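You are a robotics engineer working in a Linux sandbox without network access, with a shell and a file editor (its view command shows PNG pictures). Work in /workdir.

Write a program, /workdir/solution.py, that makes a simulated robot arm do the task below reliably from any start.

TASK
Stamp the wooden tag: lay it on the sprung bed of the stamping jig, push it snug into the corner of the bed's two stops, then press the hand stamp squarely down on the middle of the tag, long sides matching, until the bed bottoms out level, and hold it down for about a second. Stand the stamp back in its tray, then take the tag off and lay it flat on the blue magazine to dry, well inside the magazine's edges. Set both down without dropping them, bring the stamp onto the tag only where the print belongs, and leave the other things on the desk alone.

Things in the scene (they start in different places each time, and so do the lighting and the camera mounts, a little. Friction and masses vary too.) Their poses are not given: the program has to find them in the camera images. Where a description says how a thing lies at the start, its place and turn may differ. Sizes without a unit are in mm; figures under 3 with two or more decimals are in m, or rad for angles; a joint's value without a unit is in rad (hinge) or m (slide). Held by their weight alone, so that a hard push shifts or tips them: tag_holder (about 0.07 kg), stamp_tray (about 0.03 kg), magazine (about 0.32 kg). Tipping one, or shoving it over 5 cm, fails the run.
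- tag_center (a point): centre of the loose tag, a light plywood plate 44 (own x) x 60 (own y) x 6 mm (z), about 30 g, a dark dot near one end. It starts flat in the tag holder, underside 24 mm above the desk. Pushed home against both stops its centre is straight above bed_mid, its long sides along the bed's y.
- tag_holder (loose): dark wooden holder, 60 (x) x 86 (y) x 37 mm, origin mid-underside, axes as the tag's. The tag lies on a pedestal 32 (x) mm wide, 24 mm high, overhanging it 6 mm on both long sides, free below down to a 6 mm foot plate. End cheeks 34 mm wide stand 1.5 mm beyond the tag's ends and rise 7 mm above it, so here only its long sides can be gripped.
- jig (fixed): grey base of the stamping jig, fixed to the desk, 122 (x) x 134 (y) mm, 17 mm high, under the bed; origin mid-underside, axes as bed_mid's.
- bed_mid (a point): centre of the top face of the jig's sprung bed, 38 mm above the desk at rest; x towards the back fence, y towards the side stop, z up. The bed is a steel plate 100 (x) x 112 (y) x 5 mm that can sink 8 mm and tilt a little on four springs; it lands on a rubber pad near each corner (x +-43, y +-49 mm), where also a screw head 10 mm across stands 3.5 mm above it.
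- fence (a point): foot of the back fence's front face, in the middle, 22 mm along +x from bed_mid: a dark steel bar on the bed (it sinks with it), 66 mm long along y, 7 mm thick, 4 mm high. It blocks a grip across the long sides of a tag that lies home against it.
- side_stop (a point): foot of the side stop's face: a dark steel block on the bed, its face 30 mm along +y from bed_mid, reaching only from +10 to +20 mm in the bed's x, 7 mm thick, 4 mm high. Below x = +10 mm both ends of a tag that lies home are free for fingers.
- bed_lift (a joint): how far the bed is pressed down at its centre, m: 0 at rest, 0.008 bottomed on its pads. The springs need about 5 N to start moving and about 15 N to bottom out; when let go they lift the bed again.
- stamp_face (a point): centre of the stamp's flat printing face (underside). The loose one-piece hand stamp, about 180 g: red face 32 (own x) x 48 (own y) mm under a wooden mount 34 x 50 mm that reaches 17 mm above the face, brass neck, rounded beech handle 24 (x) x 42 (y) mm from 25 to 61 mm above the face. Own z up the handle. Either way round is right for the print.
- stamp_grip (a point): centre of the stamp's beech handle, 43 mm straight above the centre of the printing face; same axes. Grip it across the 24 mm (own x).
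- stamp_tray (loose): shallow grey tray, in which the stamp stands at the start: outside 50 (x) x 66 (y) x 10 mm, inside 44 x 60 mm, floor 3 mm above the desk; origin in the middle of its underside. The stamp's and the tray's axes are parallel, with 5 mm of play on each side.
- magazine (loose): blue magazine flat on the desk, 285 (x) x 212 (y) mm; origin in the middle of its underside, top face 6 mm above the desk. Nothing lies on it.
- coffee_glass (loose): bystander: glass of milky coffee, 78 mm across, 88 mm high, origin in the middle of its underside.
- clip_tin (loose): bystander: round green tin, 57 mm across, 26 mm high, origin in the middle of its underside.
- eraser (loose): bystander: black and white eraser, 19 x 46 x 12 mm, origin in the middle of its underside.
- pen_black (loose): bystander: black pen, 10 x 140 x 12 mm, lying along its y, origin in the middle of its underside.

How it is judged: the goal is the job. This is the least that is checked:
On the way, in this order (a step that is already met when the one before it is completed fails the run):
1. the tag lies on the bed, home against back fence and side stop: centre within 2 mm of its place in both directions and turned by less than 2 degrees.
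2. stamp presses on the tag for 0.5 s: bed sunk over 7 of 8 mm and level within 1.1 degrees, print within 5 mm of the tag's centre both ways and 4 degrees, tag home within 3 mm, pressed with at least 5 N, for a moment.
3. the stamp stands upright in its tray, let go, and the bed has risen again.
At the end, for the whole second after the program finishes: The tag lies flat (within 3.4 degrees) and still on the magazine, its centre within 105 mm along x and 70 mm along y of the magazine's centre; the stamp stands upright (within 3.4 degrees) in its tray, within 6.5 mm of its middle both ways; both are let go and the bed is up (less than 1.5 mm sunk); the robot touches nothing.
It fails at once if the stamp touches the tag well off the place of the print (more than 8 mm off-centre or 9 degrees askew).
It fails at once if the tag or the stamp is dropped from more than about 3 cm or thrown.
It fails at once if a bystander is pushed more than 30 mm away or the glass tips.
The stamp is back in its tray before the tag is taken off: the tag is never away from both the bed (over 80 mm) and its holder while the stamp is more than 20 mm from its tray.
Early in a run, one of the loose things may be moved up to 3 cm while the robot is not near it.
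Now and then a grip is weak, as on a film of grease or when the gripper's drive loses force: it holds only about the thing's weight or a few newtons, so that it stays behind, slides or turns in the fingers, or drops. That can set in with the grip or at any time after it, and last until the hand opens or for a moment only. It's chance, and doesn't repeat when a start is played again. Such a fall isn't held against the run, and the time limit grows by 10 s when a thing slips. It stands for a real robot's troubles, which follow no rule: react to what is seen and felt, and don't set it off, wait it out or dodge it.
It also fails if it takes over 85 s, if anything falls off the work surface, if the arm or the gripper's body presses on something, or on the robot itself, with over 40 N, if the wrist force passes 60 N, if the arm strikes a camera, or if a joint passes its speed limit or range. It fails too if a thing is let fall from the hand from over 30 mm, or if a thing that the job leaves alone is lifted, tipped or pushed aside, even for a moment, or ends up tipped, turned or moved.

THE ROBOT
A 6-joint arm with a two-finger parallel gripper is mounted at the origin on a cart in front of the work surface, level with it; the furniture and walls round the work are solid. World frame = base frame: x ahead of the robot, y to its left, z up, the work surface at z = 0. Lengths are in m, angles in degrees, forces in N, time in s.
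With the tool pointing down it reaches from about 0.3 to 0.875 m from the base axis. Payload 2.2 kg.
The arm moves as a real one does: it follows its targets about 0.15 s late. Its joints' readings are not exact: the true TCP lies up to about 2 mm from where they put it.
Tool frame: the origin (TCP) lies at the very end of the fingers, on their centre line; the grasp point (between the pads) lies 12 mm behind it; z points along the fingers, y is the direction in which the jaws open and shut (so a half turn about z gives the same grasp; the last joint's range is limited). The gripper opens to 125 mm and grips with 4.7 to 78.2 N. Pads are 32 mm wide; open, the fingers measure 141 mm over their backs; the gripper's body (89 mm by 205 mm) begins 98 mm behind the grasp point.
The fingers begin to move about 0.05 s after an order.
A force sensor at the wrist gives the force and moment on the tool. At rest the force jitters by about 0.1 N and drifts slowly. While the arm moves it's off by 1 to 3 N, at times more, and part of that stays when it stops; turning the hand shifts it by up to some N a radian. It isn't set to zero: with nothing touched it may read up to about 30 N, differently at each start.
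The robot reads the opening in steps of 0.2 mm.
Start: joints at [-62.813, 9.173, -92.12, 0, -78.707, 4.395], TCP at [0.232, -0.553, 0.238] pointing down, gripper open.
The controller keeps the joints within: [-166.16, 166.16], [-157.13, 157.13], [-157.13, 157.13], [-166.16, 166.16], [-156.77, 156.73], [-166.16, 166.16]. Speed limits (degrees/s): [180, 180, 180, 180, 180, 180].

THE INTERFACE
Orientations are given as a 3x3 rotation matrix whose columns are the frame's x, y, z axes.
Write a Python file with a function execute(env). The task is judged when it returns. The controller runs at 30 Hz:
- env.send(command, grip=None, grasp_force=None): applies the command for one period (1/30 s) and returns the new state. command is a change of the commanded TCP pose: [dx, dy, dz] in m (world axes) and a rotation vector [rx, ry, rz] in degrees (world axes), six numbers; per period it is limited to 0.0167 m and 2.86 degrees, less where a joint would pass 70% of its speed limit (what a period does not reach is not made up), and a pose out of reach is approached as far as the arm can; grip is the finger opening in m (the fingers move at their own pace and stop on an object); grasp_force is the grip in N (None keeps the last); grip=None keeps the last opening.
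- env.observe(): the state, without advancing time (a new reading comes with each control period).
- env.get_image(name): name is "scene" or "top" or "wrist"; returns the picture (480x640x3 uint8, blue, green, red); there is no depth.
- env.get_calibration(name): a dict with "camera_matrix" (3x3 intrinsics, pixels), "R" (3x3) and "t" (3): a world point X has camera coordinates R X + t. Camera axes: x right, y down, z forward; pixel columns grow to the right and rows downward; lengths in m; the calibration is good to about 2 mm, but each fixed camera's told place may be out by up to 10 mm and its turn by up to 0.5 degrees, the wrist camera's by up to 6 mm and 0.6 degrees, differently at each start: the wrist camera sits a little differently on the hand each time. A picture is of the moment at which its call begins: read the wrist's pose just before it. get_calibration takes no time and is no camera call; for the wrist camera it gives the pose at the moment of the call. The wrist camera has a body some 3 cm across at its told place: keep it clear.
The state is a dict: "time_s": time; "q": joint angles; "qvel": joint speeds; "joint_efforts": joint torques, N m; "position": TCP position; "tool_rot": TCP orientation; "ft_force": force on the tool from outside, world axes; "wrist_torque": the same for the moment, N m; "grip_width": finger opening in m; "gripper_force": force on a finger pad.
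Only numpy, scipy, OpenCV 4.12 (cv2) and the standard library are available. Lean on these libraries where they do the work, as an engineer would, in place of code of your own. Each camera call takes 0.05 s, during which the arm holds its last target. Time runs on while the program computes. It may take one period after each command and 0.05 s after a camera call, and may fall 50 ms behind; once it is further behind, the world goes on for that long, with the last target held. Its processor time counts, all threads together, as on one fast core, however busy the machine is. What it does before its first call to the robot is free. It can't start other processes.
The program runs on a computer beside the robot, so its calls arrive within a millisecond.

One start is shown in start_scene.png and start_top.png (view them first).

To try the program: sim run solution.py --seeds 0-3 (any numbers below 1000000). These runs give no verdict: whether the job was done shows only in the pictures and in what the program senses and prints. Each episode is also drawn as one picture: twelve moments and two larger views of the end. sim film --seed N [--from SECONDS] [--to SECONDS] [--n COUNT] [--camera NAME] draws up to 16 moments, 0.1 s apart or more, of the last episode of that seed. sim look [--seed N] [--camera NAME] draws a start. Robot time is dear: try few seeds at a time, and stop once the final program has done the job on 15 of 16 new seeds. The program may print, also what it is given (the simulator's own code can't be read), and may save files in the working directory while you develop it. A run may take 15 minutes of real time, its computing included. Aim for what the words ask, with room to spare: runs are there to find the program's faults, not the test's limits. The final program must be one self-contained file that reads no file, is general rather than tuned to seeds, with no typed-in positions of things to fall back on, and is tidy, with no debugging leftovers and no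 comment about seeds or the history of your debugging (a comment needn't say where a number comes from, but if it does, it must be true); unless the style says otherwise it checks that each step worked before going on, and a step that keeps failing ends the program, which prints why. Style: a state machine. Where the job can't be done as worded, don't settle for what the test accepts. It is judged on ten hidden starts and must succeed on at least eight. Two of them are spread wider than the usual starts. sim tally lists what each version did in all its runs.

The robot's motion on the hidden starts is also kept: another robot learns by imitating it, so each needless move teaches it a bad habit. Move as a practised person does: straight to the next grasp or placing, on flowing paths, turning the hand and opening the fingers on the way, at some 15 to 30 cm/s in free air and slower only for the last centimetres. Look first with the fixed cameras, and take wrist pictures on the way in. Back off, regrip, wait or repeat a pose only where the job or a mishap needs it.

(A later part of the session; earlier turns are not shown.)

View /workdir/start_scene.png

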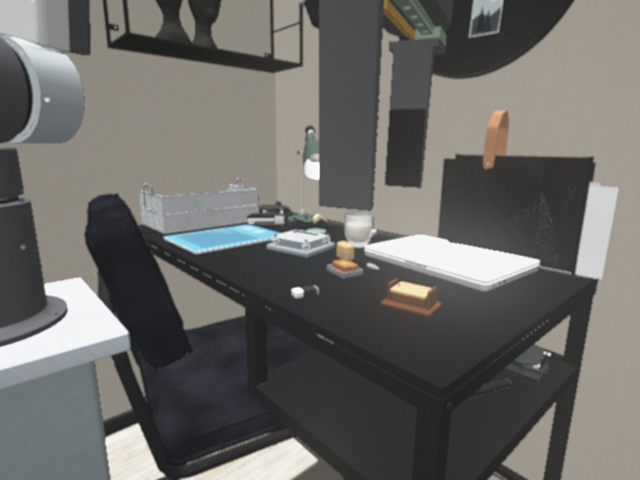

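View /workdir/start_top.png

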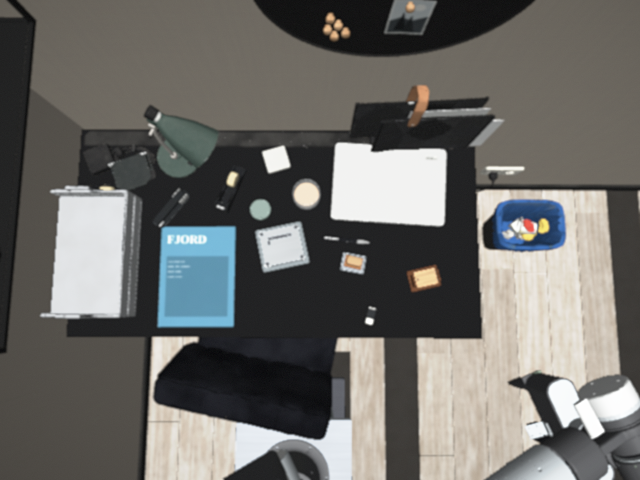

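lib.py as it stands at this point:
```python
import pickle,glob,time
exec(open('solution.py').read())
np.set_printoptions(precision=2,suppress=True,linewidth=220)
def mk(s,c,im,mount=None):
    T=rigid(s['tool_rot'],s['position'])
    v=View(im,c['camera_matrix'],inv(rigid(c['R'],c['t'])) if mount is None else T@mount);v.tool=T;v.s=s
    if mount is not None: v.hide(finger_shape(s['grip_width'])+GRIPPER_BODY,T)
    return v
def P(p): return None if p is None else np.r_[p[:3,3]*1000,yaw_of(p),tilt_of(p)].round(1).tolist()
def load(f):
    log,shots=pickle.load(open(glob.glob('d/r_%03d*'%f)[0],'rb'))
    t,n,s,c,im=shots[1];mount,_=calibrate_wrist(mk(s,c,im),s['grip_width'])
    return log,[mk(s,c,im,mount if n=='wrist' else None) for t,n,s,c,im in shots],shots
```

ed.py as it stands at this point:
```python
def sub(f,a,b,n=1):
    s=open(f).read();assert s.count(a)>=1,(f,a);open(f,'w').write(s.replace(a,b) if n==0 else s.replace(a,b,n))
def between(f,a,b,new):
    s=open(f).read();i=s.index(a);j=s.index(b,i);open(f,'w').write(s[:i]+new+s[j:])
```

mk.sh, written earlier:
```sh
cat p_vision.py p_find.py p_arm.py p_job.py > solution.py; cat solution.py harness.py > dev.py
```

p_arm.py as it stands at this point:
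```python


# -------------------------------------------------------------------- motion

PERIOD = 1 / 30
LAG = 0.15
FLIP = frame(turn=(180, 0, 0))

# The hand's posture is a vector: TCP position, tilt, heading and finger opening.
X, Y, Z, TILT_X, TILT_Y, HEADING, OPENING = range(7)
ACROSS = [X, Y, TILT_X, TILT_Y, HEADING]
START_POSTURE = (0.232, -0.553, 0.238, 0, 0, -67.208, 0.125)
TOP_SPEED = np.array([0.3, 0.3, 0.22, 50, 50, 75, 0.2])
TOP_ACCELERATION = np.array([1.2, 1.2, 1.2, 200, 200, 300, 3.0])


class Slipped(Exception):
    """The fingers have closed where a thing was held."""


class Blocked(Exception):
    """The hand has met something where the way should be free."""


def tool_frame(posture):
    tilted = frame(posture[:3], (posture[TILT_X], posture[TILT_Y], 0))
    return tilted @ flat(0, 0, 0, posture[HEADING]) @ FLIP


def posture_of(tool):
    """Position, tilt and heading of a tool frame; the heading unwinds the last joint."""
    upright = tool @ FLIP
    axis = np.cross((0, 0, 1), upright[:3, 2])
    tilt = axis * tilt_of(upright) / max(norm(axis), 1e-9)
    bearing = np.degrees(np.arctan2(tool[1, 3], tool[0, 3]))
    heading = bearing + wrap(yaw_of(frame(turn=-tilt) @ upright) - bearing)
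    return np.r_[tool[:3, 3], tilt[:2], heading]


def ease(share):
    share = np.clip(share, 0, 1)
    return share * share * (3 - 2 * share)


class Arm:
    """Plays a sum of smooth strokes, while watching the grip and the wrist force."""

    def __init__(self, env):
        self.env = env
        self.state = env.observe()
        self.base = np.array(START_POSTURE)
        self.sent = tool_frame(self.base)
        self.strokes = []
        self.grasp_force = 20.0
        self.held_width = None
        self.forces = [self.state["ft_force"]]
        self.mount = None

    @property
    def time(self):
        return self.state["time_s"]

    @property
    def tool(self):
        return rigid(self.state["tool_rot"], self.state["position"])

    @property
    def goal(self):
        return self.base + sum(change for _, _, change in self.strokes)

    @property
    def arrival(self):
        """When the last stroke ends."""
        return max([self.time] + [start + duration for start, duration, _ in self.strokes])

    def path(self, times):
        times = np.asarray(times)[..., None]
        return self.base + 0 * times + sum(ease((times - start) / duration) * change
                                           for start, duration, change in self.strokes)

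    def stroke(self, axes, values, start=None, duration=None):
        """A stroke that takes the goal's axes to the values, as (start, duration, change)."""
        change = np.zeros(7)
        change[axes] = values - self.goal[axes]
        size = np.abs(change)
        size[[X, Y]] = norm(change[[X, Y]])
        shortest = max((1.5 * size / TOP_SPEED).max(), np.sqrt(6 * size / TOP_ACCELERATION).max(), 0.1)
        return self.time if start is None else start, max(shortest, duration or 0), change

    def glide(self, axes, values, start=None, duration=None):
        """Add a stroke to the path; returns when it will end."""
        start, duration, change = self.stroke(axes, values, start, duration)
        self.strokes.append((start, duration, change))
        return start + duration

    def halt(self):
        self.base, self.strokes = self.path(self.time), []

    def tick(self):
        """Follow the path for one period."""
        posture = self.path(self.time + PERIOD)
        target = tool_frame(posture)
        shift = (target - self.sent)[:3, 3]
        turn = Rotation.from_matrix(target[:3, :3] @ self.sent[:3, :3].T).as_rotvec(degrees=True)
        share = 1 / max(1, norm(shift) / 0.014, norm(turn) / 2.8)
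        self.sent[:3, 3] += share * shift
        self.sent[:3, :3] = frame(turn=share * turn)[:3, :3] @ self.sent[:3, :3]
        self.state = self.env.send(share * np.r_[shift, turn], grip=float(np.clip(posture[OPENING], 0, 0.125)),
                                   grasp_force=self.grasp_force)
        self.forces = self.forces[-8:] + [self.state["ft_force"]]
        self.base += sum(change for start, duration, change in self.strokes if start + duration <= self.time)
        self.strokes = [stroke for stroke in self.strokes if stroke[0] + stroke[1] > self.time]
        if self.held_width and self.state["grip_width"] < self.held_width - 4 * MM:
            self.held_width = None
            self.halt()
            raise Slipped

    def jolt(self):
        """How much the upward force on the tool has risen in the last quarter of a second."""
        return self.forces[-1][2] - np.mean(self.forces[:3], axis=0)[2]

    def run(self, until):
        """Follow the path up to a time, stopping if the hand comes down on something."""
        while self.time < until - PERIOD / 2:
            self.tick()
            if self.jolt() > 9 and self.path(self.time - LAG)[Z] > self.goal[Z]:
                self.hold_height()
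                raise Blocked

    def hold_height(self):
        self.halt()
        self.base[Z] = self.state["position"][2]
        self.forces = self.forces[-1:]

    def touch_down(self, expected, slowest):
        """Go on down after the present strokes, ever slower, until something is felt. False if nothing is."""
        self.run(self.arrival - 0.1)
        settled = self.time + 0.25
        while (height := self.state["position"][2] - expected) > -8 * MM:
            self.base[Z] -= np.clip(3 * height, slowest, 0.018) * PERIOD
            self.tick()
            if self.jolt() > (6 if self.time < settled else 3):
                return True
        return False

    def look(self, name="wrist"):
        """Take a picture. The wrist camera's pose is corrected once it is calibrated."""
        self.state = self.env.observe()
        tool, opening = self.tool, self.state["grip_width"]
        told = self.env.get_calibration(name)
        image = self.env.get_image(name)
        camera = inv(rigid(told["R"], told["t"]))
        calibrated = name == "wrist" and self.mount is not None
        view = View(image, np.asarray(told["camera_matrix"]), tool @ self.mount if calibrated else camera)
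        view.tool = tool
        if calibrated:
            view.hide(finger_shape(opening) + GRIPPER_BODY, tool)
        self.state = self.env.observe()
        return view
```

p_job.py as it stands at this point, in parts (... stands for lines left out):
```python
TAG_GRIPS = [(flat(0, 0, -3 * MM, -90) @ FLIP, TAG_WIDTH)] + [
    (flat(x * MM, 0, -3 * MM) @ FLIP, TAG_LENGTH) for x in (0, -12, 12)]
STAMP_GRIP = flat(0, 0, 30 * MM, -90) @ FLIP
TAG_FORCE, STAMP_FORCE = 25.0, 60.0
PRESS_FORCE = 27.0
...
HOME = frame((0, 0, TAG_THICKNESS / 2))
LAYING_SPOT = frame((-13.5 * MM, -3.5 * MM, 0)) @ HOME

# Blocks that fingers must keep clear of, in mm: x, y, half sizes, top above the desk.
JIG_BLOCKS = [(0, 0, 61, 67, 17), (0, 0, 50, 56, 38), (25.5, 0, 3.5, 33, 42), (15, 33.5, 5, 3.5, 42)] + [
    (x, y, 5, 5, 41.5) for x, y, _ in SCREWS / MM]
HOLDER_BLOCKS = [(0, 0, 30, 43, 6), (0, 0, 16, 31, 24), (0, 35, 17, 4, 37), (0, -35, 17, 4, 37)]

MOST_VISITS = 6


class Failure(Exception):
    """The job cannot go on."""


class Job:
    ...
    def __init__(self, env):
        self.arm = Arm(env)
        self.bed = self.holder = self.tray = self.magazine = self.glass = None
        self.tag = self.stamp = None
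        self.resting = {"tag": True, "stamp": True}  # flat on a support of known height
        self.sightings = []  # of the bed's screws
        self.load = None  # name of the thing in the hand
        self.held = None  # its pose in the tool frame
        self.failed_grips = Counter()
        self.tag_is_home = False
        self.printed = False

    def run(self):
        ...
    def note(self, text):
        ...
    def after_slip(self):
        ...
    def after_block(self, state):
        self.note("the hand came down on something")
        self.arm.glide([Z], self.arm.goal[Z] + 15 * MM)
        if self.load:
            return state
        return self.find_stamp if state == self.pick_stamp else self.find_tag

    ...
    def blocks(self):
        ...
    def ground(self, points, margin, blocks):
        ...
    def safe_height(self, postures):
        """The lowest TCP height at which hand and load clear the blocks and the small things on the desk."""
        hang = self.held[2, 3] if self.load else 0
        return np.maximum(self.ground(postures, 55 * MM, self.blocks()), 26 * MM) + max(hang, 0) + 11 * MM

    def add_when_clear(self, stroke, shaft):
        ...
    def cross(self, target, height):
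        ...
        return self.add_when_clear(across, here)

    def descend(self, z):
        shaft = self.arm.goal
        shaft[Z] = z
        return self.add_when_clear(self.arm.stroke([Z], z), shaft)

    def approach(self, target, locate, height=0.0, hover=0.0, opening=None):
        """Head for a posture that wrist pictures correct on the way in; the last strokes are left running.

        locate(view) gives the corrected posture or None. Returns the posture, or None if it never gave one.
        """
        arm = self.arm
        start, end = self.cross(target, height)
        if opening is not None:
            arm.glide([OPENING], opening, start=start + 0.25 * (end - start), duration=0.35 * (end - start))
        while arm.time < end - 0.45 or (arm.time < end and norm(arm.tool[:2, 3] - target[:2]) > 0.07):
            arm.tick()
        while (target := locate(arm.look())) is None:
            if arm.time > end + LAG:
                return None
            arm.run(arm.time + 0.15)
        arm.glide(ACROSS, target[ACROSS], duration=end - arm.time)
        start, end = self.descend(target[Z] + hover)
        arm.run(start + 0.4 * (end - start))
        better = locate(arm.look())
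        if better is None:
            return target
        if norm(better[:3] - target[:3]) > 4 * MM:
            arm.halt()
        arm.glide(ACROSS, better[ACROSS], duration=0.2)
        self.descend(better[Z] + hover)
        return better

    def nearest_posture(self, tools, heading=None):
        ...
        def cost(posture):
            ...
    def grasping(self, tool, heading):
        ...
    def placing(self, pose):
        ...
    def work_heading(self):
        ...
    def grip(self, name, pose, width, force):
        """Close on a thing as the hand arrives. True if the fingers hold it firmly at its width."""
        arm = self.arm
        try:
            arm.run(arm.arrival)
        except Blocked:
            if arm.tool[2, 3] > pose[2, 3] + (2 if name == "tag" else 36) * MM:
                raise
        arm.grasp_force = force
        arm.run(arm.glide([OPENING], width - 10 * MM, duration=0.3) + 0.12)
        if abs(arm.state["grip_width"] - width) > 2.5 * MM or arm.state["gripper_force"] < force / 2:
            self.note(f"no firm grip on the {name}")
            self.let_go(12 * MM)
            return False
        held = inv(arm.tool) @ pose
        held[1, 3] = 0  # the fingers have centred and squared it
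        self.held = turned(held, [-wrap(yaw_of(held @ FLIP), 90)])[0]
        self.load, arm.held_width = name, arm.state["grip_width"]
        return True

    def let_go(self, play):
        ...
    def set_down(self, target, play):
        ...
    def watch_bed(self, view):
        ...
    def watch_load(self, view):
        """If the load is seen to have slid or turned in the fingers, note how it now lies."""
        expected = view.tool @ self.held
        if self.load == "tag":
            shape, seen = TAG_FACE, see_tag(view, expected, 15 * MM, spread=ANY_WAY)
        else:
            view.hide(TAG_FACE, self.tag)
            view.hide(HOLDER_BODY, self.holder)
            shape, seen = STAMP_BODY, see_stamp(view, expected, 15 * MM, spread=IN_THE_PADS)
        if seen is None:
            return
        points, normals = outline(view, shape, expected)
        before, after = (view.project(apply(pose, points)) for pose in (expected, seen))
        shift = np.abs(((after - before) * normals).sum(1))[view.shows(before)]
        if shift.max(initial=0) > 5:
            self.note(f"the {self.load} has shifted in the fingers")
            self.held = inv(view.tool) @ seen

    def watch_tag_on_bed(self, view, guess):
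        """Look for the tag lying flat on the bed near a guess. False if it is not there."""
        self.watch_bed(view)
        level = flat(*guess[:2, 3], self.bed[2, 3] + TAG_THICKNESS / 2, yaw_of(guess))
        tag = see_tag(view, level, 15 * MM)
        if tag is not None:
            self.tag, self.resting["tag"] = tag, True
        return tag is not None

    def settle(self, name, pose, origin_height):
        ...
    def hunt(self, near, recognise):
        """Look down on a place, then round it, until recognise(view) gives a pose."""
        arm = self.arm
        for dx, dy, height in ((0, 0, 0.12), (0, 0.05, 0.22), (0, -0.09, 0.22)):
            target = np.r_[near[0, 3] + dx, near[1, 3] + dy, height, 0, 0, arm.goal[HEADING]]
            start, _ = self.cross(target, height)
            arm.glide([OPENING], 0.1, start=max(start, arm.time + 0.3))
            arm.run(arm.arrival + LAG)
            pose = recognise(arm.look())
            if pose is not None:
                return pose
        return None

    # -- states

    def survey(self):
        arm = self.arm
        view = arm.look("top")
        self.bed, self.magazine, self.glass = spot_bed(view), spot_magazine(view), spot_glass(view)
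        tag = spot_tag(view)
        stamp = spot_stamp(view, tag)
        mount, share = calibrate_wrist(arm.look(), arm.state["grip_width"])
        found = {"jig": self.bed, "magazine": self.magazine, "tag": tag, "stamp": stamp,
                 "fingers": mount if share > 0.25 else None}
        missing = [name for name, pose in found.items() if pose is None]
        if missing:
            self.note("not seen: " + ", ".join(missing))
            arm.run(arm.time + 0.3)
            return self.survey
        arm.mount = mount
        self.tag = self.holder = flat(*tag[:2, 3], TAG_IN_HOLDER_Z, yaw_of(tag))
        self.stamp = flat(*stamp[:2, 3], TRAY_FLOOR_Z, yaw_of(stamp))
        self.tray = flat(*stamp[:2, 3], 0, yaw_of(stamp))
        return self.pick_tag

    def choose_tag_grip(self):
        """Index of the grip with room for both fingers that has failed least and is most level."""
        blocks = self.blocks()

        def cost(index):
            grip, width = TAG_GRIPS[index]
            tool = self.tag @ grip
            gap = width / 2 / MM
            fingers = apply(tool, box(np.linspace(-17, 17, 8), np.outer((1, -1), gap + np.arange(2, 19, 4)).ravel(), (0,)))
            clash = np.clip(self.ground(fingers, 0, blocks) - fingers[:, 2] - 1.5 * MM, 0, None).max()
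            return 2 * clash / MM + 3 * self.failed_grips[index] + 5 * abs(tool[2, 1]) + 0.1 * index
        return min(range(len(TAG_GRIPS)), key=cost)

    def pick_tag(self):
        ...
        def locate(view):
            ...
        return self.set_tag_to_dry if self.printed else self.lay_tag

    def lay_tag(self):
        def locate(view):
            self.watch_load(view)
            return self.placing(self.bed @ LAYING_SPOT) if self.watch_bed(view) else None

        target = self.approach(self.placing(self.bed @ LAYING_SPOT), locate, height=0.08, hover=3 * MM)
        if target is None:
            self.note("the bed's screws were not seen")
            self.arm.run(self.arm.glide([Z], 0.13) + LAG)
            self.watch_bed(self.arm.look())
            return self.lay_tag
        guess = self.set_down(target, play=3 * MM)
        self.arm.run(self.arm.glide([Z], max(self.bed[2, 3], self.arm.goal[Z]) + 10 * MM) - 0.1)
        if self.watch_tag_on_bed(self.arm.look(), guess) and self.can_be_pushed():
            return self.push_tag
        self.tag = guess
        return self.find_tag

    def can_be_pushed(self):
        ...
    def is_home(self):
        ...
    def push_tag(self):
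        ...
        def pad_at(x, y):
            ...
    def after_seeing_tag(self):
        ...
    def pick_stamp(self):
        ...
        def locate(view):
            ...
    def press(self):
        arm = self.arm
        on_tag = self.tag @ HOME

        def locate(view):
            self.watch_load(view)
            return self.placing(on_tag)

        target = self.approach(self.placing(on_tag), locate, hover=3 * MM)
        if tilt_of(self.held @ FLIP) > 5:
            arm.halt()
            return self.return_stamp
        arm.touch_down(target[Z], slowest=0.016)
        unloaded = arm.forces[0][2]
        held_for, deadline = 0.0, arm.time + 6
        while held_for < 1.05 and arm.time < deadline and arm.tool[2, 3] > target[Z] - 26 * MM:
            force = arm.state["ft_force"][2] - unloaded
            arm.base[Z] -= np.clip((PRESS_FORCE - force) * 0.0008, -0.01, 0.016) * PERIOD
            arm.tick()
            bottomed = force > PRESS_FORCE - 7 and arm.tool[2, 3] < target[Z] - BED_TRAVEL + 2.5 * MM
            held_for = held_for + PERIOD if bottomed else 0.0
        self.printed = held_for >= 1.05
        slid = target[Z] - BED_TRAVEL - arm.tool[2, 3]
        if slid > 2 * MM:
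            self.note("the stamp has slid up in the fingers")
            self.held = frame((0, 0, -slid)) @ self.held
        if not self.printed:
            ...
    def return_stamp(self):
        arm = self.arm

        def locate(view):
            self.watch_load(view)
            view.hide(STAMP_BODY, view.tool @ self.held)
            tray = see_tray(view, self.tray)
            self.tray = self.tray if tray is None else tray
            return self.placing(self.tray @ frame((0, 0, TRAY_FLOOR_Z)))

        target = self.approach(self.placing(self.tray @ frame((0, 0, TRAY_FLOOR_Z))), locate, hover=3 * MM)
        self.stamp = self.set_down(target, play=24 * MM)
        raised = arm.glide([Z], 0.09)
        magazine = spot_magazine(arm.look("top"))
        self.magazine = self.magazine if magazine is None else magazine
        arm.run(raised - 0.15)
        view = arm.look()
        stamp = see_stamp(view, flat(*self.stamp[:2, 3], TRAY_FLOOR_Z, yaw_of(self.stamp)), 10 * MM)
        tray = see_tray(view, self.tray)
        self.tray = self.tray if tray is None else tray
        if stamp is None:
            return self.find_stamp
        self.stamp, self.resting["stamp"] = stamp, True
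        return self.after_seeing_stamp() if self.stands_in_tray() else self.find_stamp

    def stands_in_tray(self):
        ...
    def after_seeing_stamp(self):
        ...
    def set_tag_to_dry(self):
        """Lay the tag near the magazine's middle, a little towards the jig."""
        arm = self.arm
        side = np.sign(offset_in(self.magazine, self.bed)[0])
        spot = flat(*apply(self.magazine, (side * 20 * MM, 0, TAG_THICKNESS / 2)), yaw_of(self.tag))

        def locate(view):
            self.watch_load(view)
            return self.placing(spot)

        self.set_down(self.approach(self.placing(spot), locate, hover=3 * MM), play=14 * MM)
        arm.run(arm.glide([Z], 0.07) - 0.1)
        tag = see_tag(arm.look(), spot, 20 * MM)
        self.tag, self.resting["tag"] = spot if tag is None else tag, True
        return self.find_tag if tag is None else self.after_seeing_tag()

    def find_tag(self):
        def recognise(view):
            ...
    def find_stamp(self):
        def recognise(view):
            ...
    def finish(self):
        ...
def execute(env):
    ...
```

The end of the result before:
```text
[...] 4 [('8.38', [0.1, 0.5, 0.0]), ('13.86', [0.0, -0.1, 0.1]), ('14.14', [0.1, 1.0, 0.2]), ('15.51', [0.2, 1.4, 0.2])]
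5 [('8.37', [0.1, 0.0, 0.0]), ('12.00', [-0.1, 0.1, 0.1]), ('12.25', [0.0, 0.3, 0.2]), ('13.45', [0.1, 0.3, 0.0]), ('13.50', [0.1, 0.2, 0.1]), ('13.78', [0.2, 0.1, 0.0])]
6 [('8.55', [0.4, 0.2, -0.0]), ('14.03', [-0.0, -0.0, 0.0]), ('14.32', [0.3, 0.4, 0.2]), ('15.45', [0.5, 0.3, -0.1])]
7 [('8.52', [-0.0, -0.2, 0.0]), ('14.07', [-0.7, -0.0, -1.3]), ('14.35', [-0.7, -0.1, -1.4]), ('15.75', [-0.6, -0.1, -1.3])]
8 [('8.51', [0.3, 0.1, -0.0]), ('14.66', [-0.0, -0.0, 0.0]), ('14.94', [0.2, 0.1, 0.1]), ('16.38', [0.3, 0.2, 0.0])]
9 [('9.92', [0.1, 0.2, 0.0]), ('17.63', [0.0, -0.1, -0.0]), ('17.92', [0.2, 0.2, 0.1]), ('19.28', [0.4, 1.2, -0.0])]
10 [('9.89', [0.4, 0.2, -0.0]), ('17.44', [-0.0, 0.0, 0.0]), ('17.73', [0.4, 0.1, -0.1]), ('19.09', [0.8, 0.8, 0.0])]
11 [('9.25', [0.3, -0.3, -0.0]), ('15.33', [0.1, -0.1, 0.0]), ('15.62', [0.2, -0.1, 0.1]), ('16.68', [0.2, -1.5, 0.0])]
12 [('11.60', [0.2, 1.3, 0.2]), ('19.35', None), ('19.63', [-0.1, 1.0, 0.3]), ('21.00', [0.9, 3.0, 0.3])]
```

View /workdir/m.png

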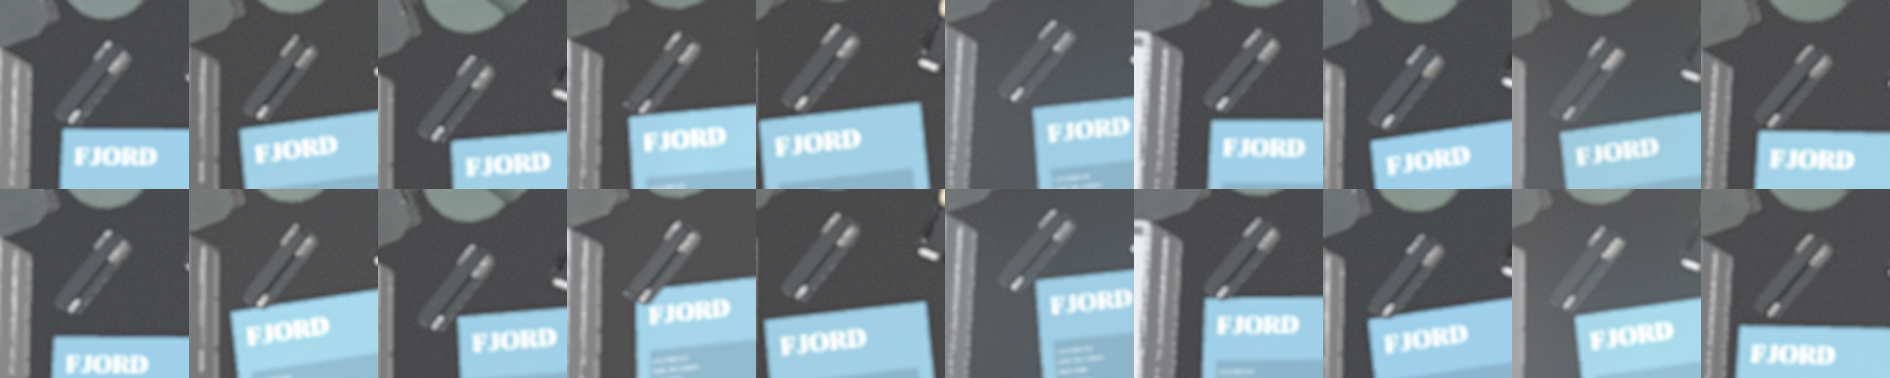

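```bash
cd /workdir; cat > t9.py <<'E'
from lib import *
log,V,shots=load(11)
S=[s for s in shots if s[1]=='wrist' and abs(s[2]['grip_width']-.0238)<.001]
cv2.imwrite('m.png',np.hstack([cv2.resize(s[4][210:390,270:380],None,fx=4,fy=4,interpolation=cv2.INTER_CUBIC) for s in S]));print([s[0] for s in S])
print(min((l[3]['gripper_force'],l[3]['time_s']) for l in log if 10<l[3]['time_s']<16))
E
python3 t9.py
cat p_vision.py p_find.py p_arm.py > jam.py; cat >> jam.py <<'E'
def execute(env):
    a=Arm(env);np.set_printoptions(precision=1,suppress=True)
    m0=spot_magazine(a.look('top'));print(m0[:3,3])
    def go(t):
        while a.time<t:a.tick()
    go(a.glide(ACROSS,[.45,-.2,0,0,0]));a.glide([OPENING],0.0);go(3.2)
    v=a.look('top');m=spot_magazine(v);print(m[:3,3])
    go(a.glide(ACROSS,[.63,.365,0,0,0]));go(a.glide([Z],.04)+.2)
    print(a.touch_down(.01,.012),a.tool[:3,3]);f0=a.forces[0]
    for i in range(110):
        f=a.state['ft_force']-f0
        a.base[Z]-=np.clip((30-f[2])*.0008,-.015,.015)*PERIOD
        if i>30 and norm(f)<46:a.base[X]-=.018*PERIOD
        a.tick()
        if i%6==0:print(a.tool[:3,3]*1e3,a.base[:3]*1e3,f)
    a.base[:3]=a.tool[:3,3];go(a.glide([Z],.1)+.2)
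E
sim run jam.py --seeds 3-3
```

View /workdir/m.png

```text
['11.33', '11.55', '15.33', '15.62']
(11.742949783802032, 14.5333)
seed 3: stopped at 6.82 s: the arm or the gripper's body pressed on something with over 40 N (arm wrist1 on wall_shelf_c6) (6.82 s)
  peaks (forces smoothed over 0.04 s; joint_speed as a share of its limit): {'wrist_N': 7.83, 'joint_speed': 0.19}
  printed:
    [0.5 0.3 0. ]
    [0.6 0.3 0. ]
seed 3 drawn, picture: /workdir/pics/film_14_3.png
1 run
```

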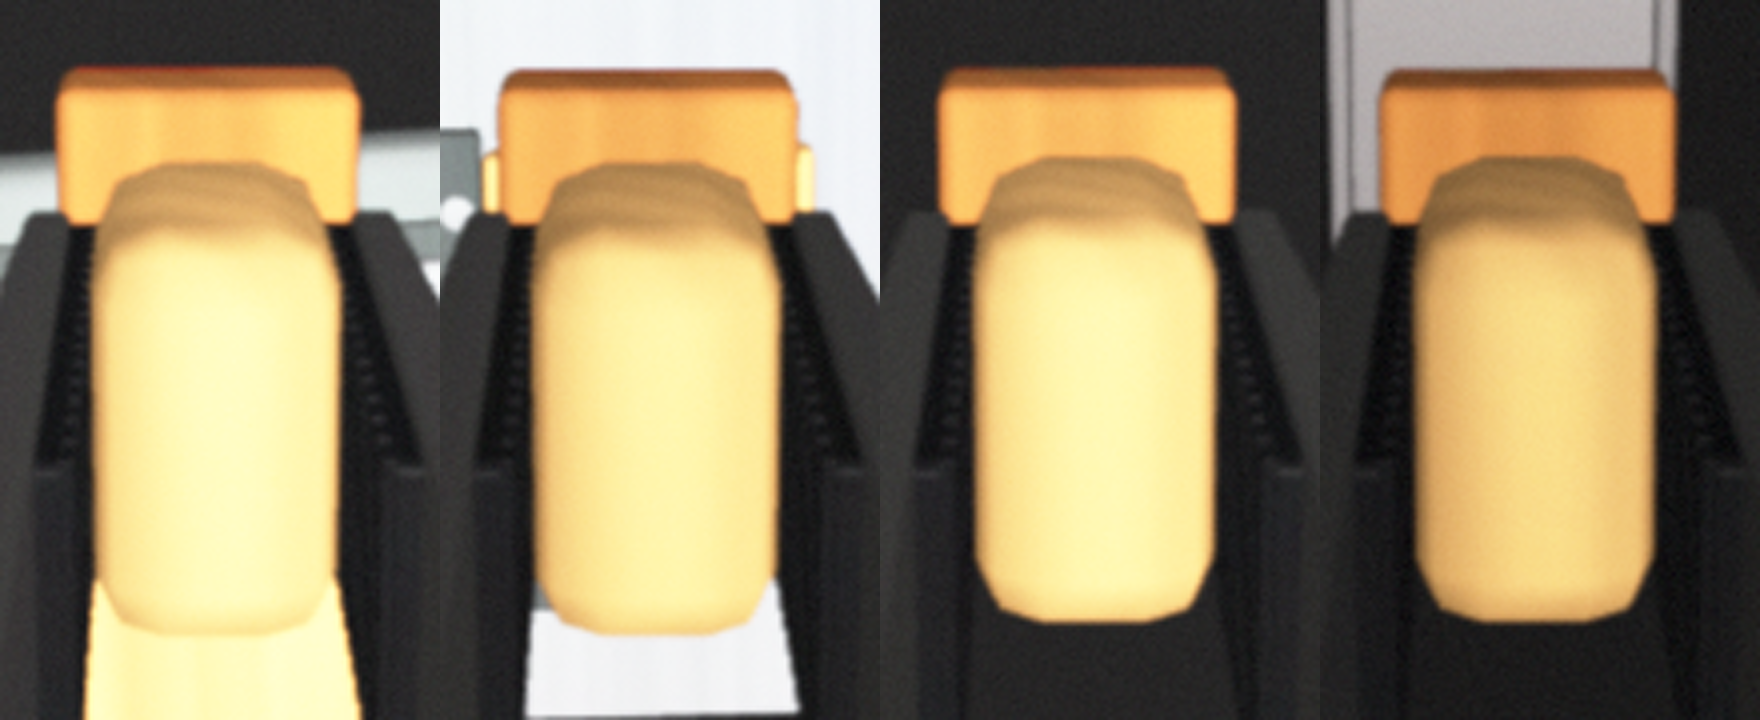

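View /workdir/pics/film_14_3.png

```bash
cd /workdir; cat > t10.py <<'E'
from lib import *
log,shots=pickle.load(open(glob.glob('d/ex1_*')[0],'rb'))
d=pickle.load(open('d/g0_867.pkl','rb'))
g=lambda im:cv2.resize((255*(im/255.)**.6).astype(np.uint8),None,fx=1.5,fy=1.5)
cv2.imwrite('m.png',np.vstack([np.hstack([g(shots[0][4]),g(shots[1][4])]),np.hstack([g(d['top'][0]),g(d['scene'][0])])]))
E
python3 t10.py
```

View /workdir/m.png

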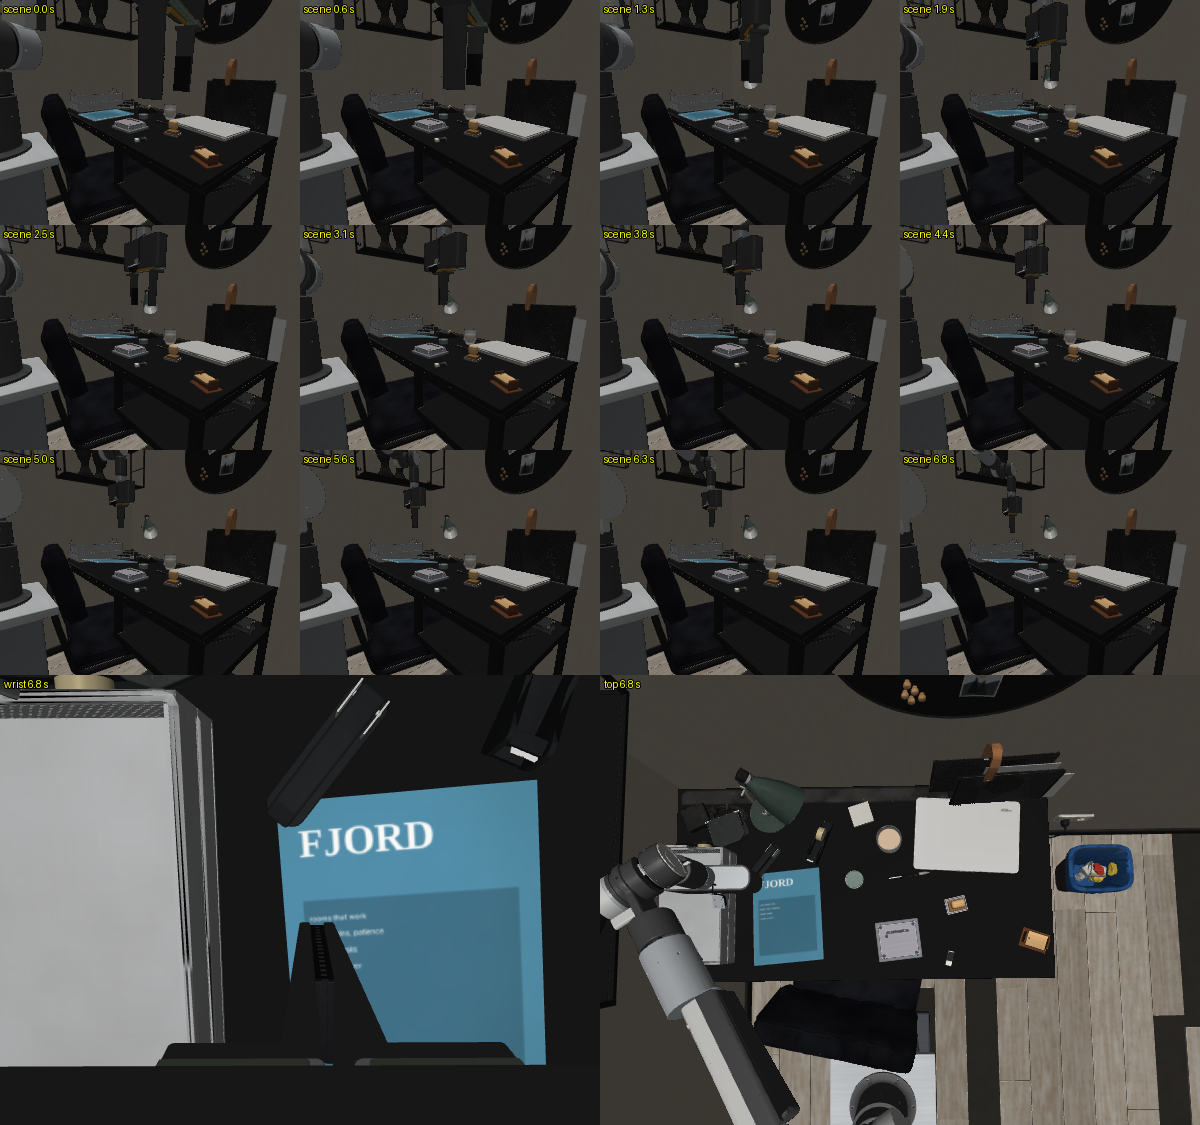

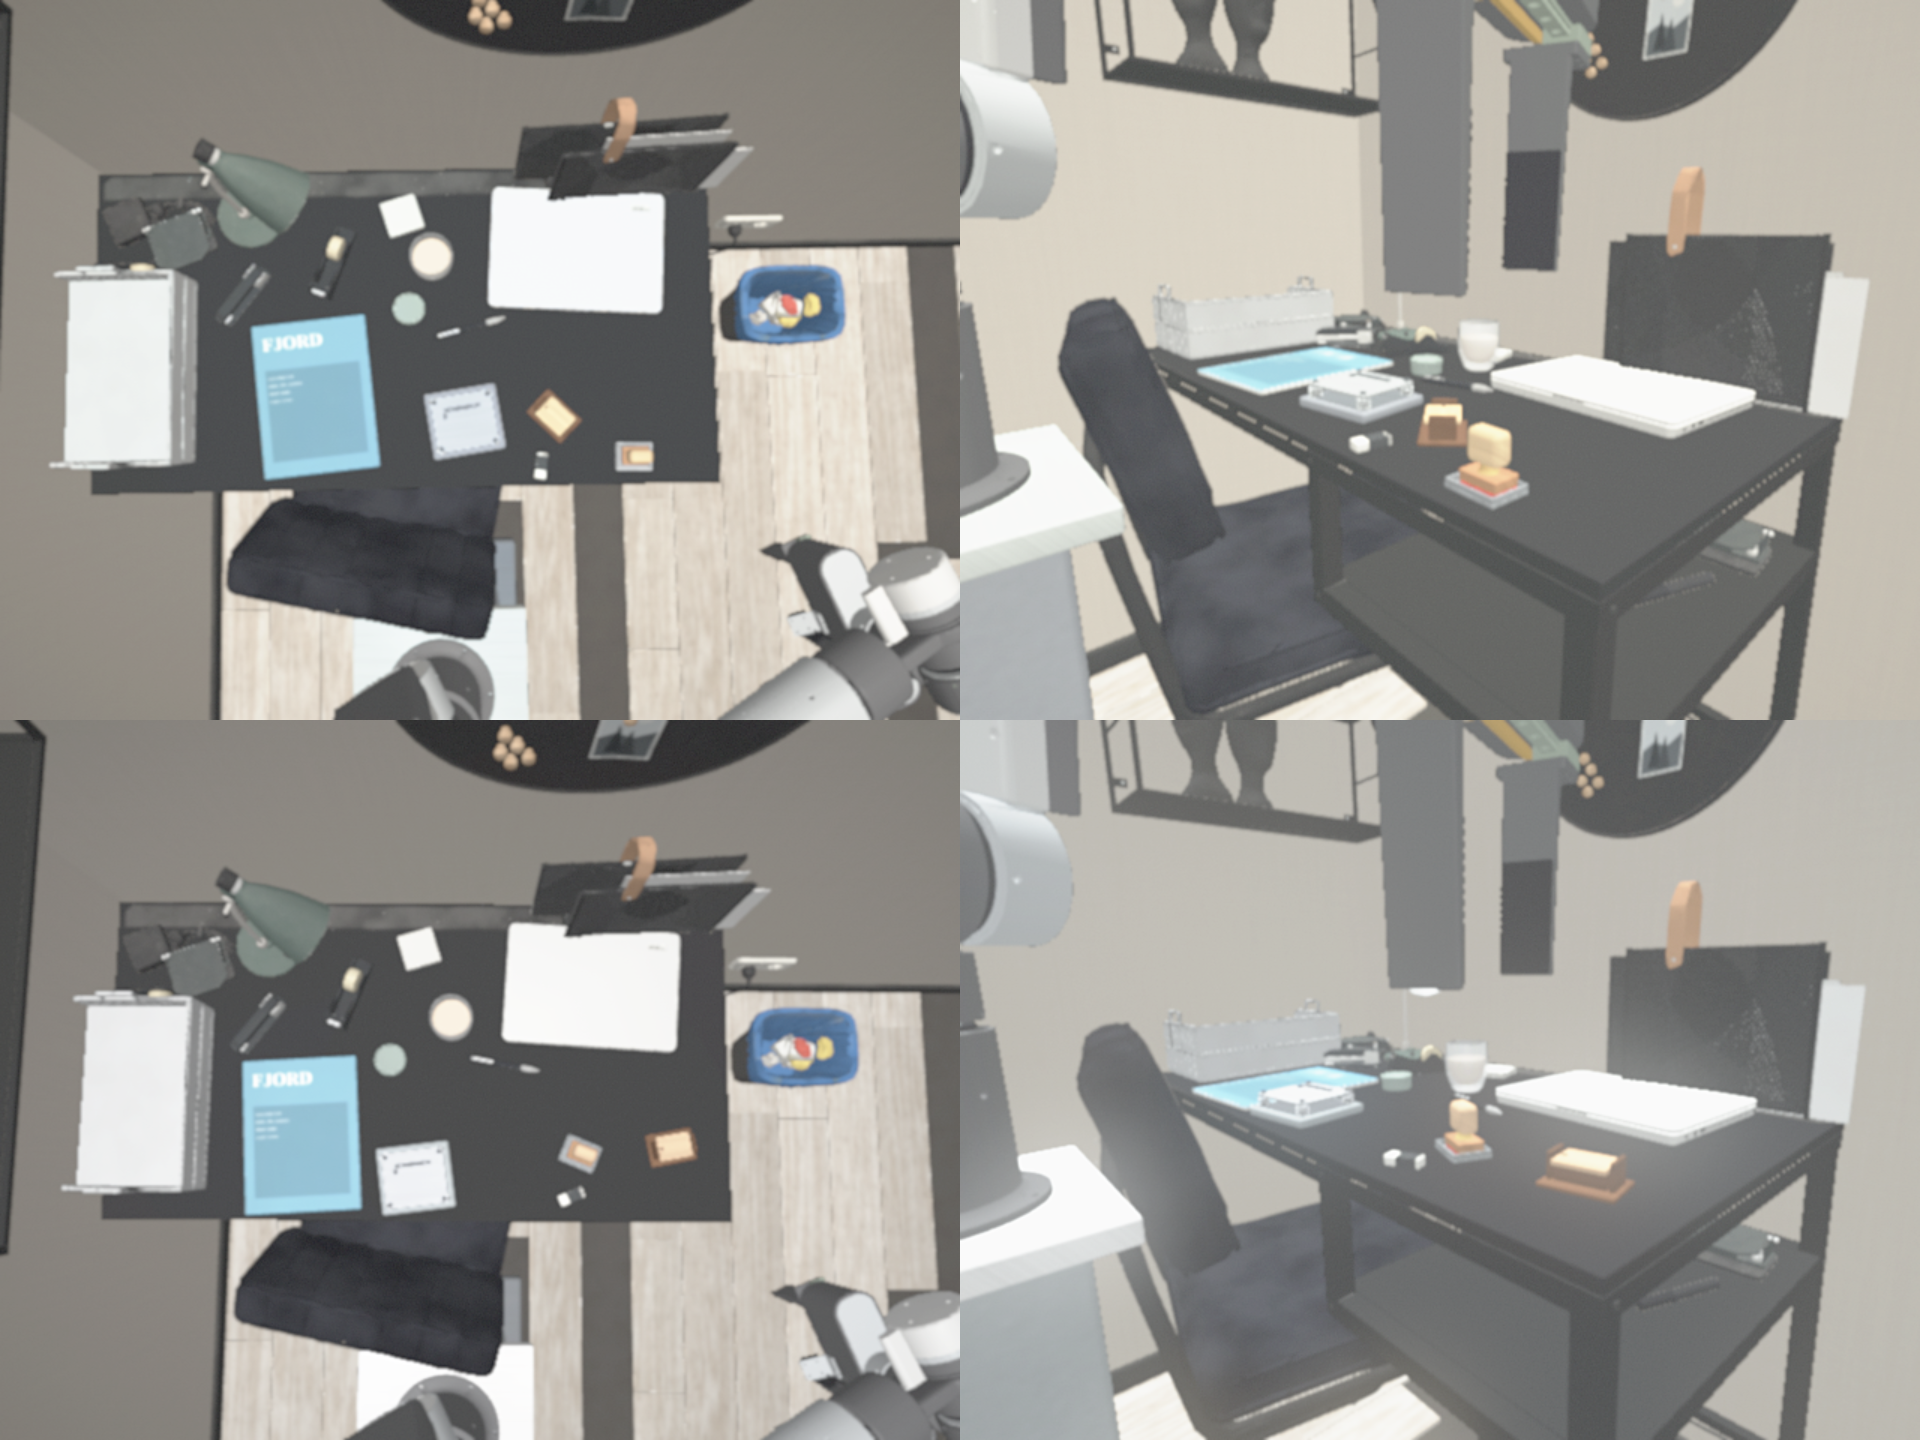

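```bash
cd /workdir; cat > t11.py <<'E'
from lib import *
d=pickle.load(open('d/g0_867.pkl','rb'))
Pm=lambda c:c['camera_matrix']@np.c_[c['R'],c['t']]
def tri(a,b,ca,cb):
    X=cv2.triangulatePoints(Pm(ca),Pm(cb),np.float64(a),np.float64(b));return (X[:3]/X[3]).ravel()
np.set_printoptions(precision=3)
print('shelf near',tri((5,355),(103,60),d['top'][1],d['scene'][1]))
print('basket',tri((132,310),(148,200),d['top'][1],d['scene'][1]))
log,shots=pickle.load(open(glob.glob('d/ex1_*')[0],'rb'))
v=mk(*shots[12][2:]);print(shots[12][:2],v.tool[:3,3],shots[12][2]['q'])
for z in(.5,.55,.6,.65):print(z,v.on_plane([(226,285),(226,315),(310,285)],z))
M=[]
for k in list(range(1,13))+list(range(30,70)):
    v=mk(*shots[0][2:4],cv2.imread('pics/look_%d.png'%k));t=spot_tag(v);s=spot_stamp(v,t);b=spot_bed(v);m=spot_magazine(v);g=spot_glass(v)
    if any(x is None for x in(t,s,b,m,g)):print(k,P(t),P(s),P(b),P(m),P(g));continue
    M.append([*t[:2,3],yaw_of(t),*s[:2,3],yaw_of(s),*b[:2,3],yaw_of(b),*m[:2,3],*g[:2,3],norm((t-s)[:2,3]),norm((t-b)[:2,3]),norm((b-s)[:2,3])])
M=np.array(M);print(len(M));print(M.min(0));print(M.max(0))
E
python3 t11.py
```

```text
shelf near [0.371 0.484 0.53 ]
basket [0.431 0.422 0.139]
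('j14', 'scene') [ 0.49  -0.047  0.149] [   0.662   -2.291 -114.074   -1.02   -68.301   91.073]
0.5 [[-0.337 -1.428  0.5  ]
 [-0.26  -1.291  0.5  ]
 [-0.462 -1.313  0.5  ]]
0.55 [[-0.409 -1.563  0.55 ]
 [-0.317 -1.398  0.55 ]
 [-0.558 -1.425  0.55 ]]
0.6 [[-0.481 -1.697  0.6  ]
 [-0.374 -1.506  0.6  ]
 [-0.655 -1.537  0.6  ]]
0.65 [[-0.552 -1.832  0.65 ]
 [-0.431 -1.614  0.65 ]
 [-0.751 -1.649  0.65 ]]
52
[  0.366  -0.467 -46.318   0.371  -0.449 -23.725   0.432  -0.13  -16.      0.488   0.186   0.67   -0.052   0.092   0.137   0.127]
[ 0.611 -0.099 32.387  0.606 -0.112 25.015  0.59   0.098 16.     0.553  0.352  0.822  0.056  0.287  0.517  0.527]
```

```bash
cd /workdir; python3 - <<'E'
from ed import *
sub('jam.py','[.63,.365,0,0,0]','[.615,.305,0,0,0]')
sub('jam.py','a.base[X]-=.018*PERIOD','a.base[[X,Y]]-=.014*PERIOD')
sub('jam.py','go(a.glide([Z],.04)+.2)','go(a.glide([Z],.035)+.2)')
E
sim run jam.py --seeds 3-3
```

```text
seed 3: ran (14.13 s)
  peaks (forces smoothed over 0.04 s; joint_speed as a share of its limit): {'wrist_N': 41.81, 'joint_speed': 0.22}
  printed:
    [0.5 0.3 0. ]
    [0.6 0.3 0. ]
    True [0.6 0.3 0. ]
    [615.4 305.   23.5] [615.  305.   20.1] [-0.3 -0.   3.1]
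    [615.4 304.9  22.5] [615.  305.   17.2] [-3.9 -1.3 13.2]
    [615.3 304.9  21.7] [615.  305.   15.2] [-6.5 -1.9 21. ]
    [615.3 304.9  21.1] [615.  305.   14.3] [-7.8 -2.4 25.6]
    [615.2 304.8  20.8] [615.  305.   13.8] [-8.5 -2.6 27.5]
    [615.2 304.8  20.6] [615.  305.   13.5] [-9.1 -2.8 28.9]
    [615.2 304.8  20.4] [612.2 302.2  13.6] [-8.6 -2.  32.4]
    [615.1 304.8  20.6] [609.4 299.4  13.5] [-4.1 -0.  27.5]
    [615.  304.7  20.9] [606.6 296.6  12.8] [-1.   3.1 24.9]
    [615.  304.6  21.1] [603.8 293.8  11.9] [ 1.7  7.1 23.7]
    [614.9 304.5  21.2] [601.  291.   10.8] [ 4.6 10.3 23. ]
    [614.9 304.4  21.3] [598.2 288.2   9.6] [ 6.9 13.9 23. ]
    [614.8 304.3  21.4] [595.4 285.4   8.5] [ 9.7 17.2 22.3]
    [614.8 304.1  21.5] [592.6 282.6   7.3] [11.8 20.6 22.7]
    [614.1 302.8  21.6] [589.8 279.8   6.2] [13.5 22.2 23.7]
    [613.1 301.1  21.7] [587.  277.    5.3] [14.4 23.1 25.4]
    [611.9 299.2  21.8] [584.2 274.2   4.7] [15.5 24.3 26.3]
    [610.5 296.9  22. ] [581.4 271.4   4.2] [16.8 24.5 27.2]
    [608.9 294.5  22.2] [578.6 268.6   3.9] [18.3 24.5 28.3]
seed 3 drawn, picture: /workdir/pics/film_15_3.png
1 run
```

```bash
cd /workdir; python3 - <<'E'
from ed import *
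A='p_arm.py';J='p_job.py'
sub(A,'''    def tick(self):
        """Follow the path for one period."""
        posture = self.path(self.time + PERIOD)''','''    def tick(self, lead=0.0):
        """Follow the path for one period."""
        posture = self.path(self.time + PERIOD + lead)''')
sub(A,'''        self.state = self.env.observe()
        tool, opening =''','''        if self.strokes:
            self.tick(lead=CAMERA_TIME / 2)  # evens out the pause of the camera call
        self.state = self.env.observe()
        tool, opening =''')
sub(A,'LAG = 0.15\n','LAG = 0.15\nCAMERA_TIME = 0.05\n')
sub(A,'''        self.held_width = None
        self.forces''','''        self.held_width = None
        self.faltered = False  # whether the present grip has lost force at some time
        self.forces''')
sub(A,'''        if self.held_width and self.state["grip_width"] < self.held_width - 4 * MM:
''','''        if self.held_width is None:
            return
        self.faltered |= self.state["gripper_force"] < 0.8 * self.grasp_force
        if self.state["grip_width"] < self.held_width - 4 * MM:
''')
sub(A,'(6 if self.time','(7 if self.time')
sub(J,'MOST_VISITS = 6','LEFTMOST = 0.31  # with the TCP much farther left, the arm\'s wrist meets the wall shelf\nMOST_VISITS = 6')
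sub(J,'''        self.failed_grips = Counter()
''','''        self.hang = 0.0  # how far below the TCP it may reach
        self.doubt = 0.0  # how much sooner than expected it may touch down
        self.failed_grips = Counter()
''')
sub(J,'''        self.tag = self.stamp = None
''','''        self.tag = self.stamp = self.bed_from_top = None
''')
sub(J,'''        if self.load:
            return state
''','''        if self.load:
            self.doubt += 12 * MM
            return state
''')
sub(J,'''        hang = self.held[2, 3] if self.load else 0
        return np.maximum(self.ground(postures, 55 * MM, self.blocks()), 26 * MM) + max(hang, 0) + 11 * MM''','''        hang = self.hang if self.load else 0
        return np.maximum(self.ground(postures, 55 * MM, self.blocks()), 26 * MM) + hang + 11 * MM''')
sub(J,'''    def approach(self, target, locate, height=0.0, hover=0.0, opening=None):''','''    @property
    def hover(self):
        """How far above its place a load slows to a creep; an empty hand goes all the way."""
        return 3.5 * MM + self.doubt + 8 * MM * self.arm.faltered if self.load else 0.0

    def approach(self, target, locate, height=0.0, opening=None):''')
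sub(J,'target[Z] + hover','target[Z] + self.hover');sub(J,'better[Z] + hover','better[Z] + self.hover')
sub(J,', hover=3 * MM','',0)
sub(J,'''        self.load, arm.held_width = name, arm.state["grip_width"]
''','''        self.load, self.hang, self.doubt = name, max(held[2, 3], 0.0), 0.0
        arm.held_width, arm.faltered = arm.state["grip_width"], False
''')
sub(J,'''        if shift.max(initial=0) > 5:
            self.note(f"the {self.load} has shifted in the fingers")
            self.held = inv(view.tool) @ seen
''','''        if shift.max(initial=0) > 4:
            self.note(f"the {self.load} has shifted in the fingers")
            self.held = inv(view.tool) @ seen
            self.hang, self.doubt = max(self.hang, self.held[2, 3]), max(self.doubt, 4 * MM)
''')
sub(J,'''            self.held = frame((0, 0, -slid)) @ self.held
''','''            self.held, self.doubt = frame((0, 0, -slid)) @ self.held, slid
''')
sub(J,'near[1, 3] + dy, height','min(near[1, 3] + dy, LEFTMOST), height')
between(J,'    def survey(self):','    def choose_tag_grip','''    def survey(self):
        view = self.arm.look("top")
        self.bed, self.magazine, self.glass = spot_bed(view), spot_magazine(view), spot_glass(view)
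        tag = spot_tag(view)
        stamp = spot_stamp(view, tag)
        found = {"jig": self.bed, "magazine": self.magazine, "tag": tag, "stamp": stamp}
        missing = [name for name, pose in found.items() if pose is None]
        if missing:
            self.note("not seen: " + ", ".join(missing))
            self.arm.run(self.arm.time + 0.3)
            return self.survey
        self.bed_from_top = self.bed
        self.tag = self.holder = flat(*tag[:2, 3], TAG_IN_HOLDER_Z, yaw_of(tag))
        self.stamp = flat(*stamp[:2, 3], TRAY_FLOOR_Z, yaw_of(stamp))
        self.tray = flat(*stamp[:2, 3], 0, yaw_of(stamp))
        return self.calibrate

    def calibrate(self):
        arm = self.arm
        mount, share = calibrate_wrist(arm.look(), arm.state["grip_width"])
        if share < 0.3:
            self.note("the fingers do not stand out against this background")
            arm.run(arm.glide([HEADING], arm.goal[HEADING] - 12) + LAG)
            return self.calibrate
        arm.mount = mount
        return self.pick_tag

''')
sub(J,'''        magazine = spot_magazine(arm.look("top"))
        self.magazine = self.magazine if magazine is None else magazine
''','''        self.watch_magazine(arm.look("top"))
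''')
sub(J,'''    def watch_tag_on_bed''','''    def watch_magazine(self, view):
        """Find the magazine anew from above, allowing for that camera's error as found at the jig."""
        magazine = spot_magazine(view)
        if magazine is not None:
            self.magazine = flat(*(self.bed - self.bed_from_top)[:2, 3], 0) @ magazine

    def watch_tag_on_bed''')
sub(J,'''        side = np.sign(offset_in(self.magazine, self.bed)[0])
        spot = flat(*apply(self.magazine, (side * 20 * MM, 0, TAG_THICKNESS / 2)), yaw_of(self.tag))
''','''        x, y, _ = self.magazine[:3, 3]
        y -= np.clip(y - LEFTMOST, 15 * MM, 40 * MM)
        spot = flat(x, y, MAGAZINE_Z + TAG_THICKNESS / 2, yaw_of(self.tag))
''')
sub(J,'''a little towards the jig."""''','''a little to the right of it."""''')
E
sh mk.sh; for s in $(seq 60 109); do sim look --seed $s --camera wrist >/dev/null; done; cat > t12.py <<'E'
from lib import *
log,shots=pickle.load(open(glob.glob('d/ex1_*')[0],'rb'));t,n,s,c,im=shots[2]
R=[]
for k in list(range(14,30))+list(range(70,120)):
    im=cv2.imread('pics/look_%d.png'%k)
    if im is None:continue
    v=mk(s,c,im);m,sh=calibrate_wrist(v,s['grip_width']);told=inv(v.tool)@v.camera
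    p=im[370:470,440:452,1].mean(1);row=370.5+np.argmin(np.diff(p))
    r=m[:3,:3]@inv(c['camera_matrix'])@[446,row,1];R.append([k,sh,*(m-told)[:3,3]*1e3,m[0,3],m[2,3],r[0],r[2]])
R=np.array(R);n=np.c_[R[:,8],-R[:,7]];n/=norm(n,axis=1,keepdims=True);b=(n*R[:,5:7]).sum(1)
x=least_squares(lambda x:(n@x-b)*1e3,[.04,-.15],loss='soft_l1').x;e=(n@x-b)*1e3;print(len(R),x*1e3,'edge err',np.sort(abs(e))[-6:],'share',np.sort(R[:,1])[:8]);print(R[:,2:5].min(0),R[:,2:5].max(0));print(R[abs(e)>1.2][:,:5])
E
python3 t12.py
```

```text
66 [  22.63 -122.42] edge err [0.56 0.61 5.86 6.4  6.51 6.52] share [0.34 0.36 0.38 0.38 0.39 0.42 0.48 0.5 ]
[-3.99 -3.88 -3.8 ] [12.14  7.18  5.98]
[[75.    0.48 11.46  3.21  5.98]
 [86.    0.66 10.39  3.18  4.77]
 [96.    0.52 11.63  2.48  4.73]
 [97.    0.5  12.14  2.04 -1.18]]
```

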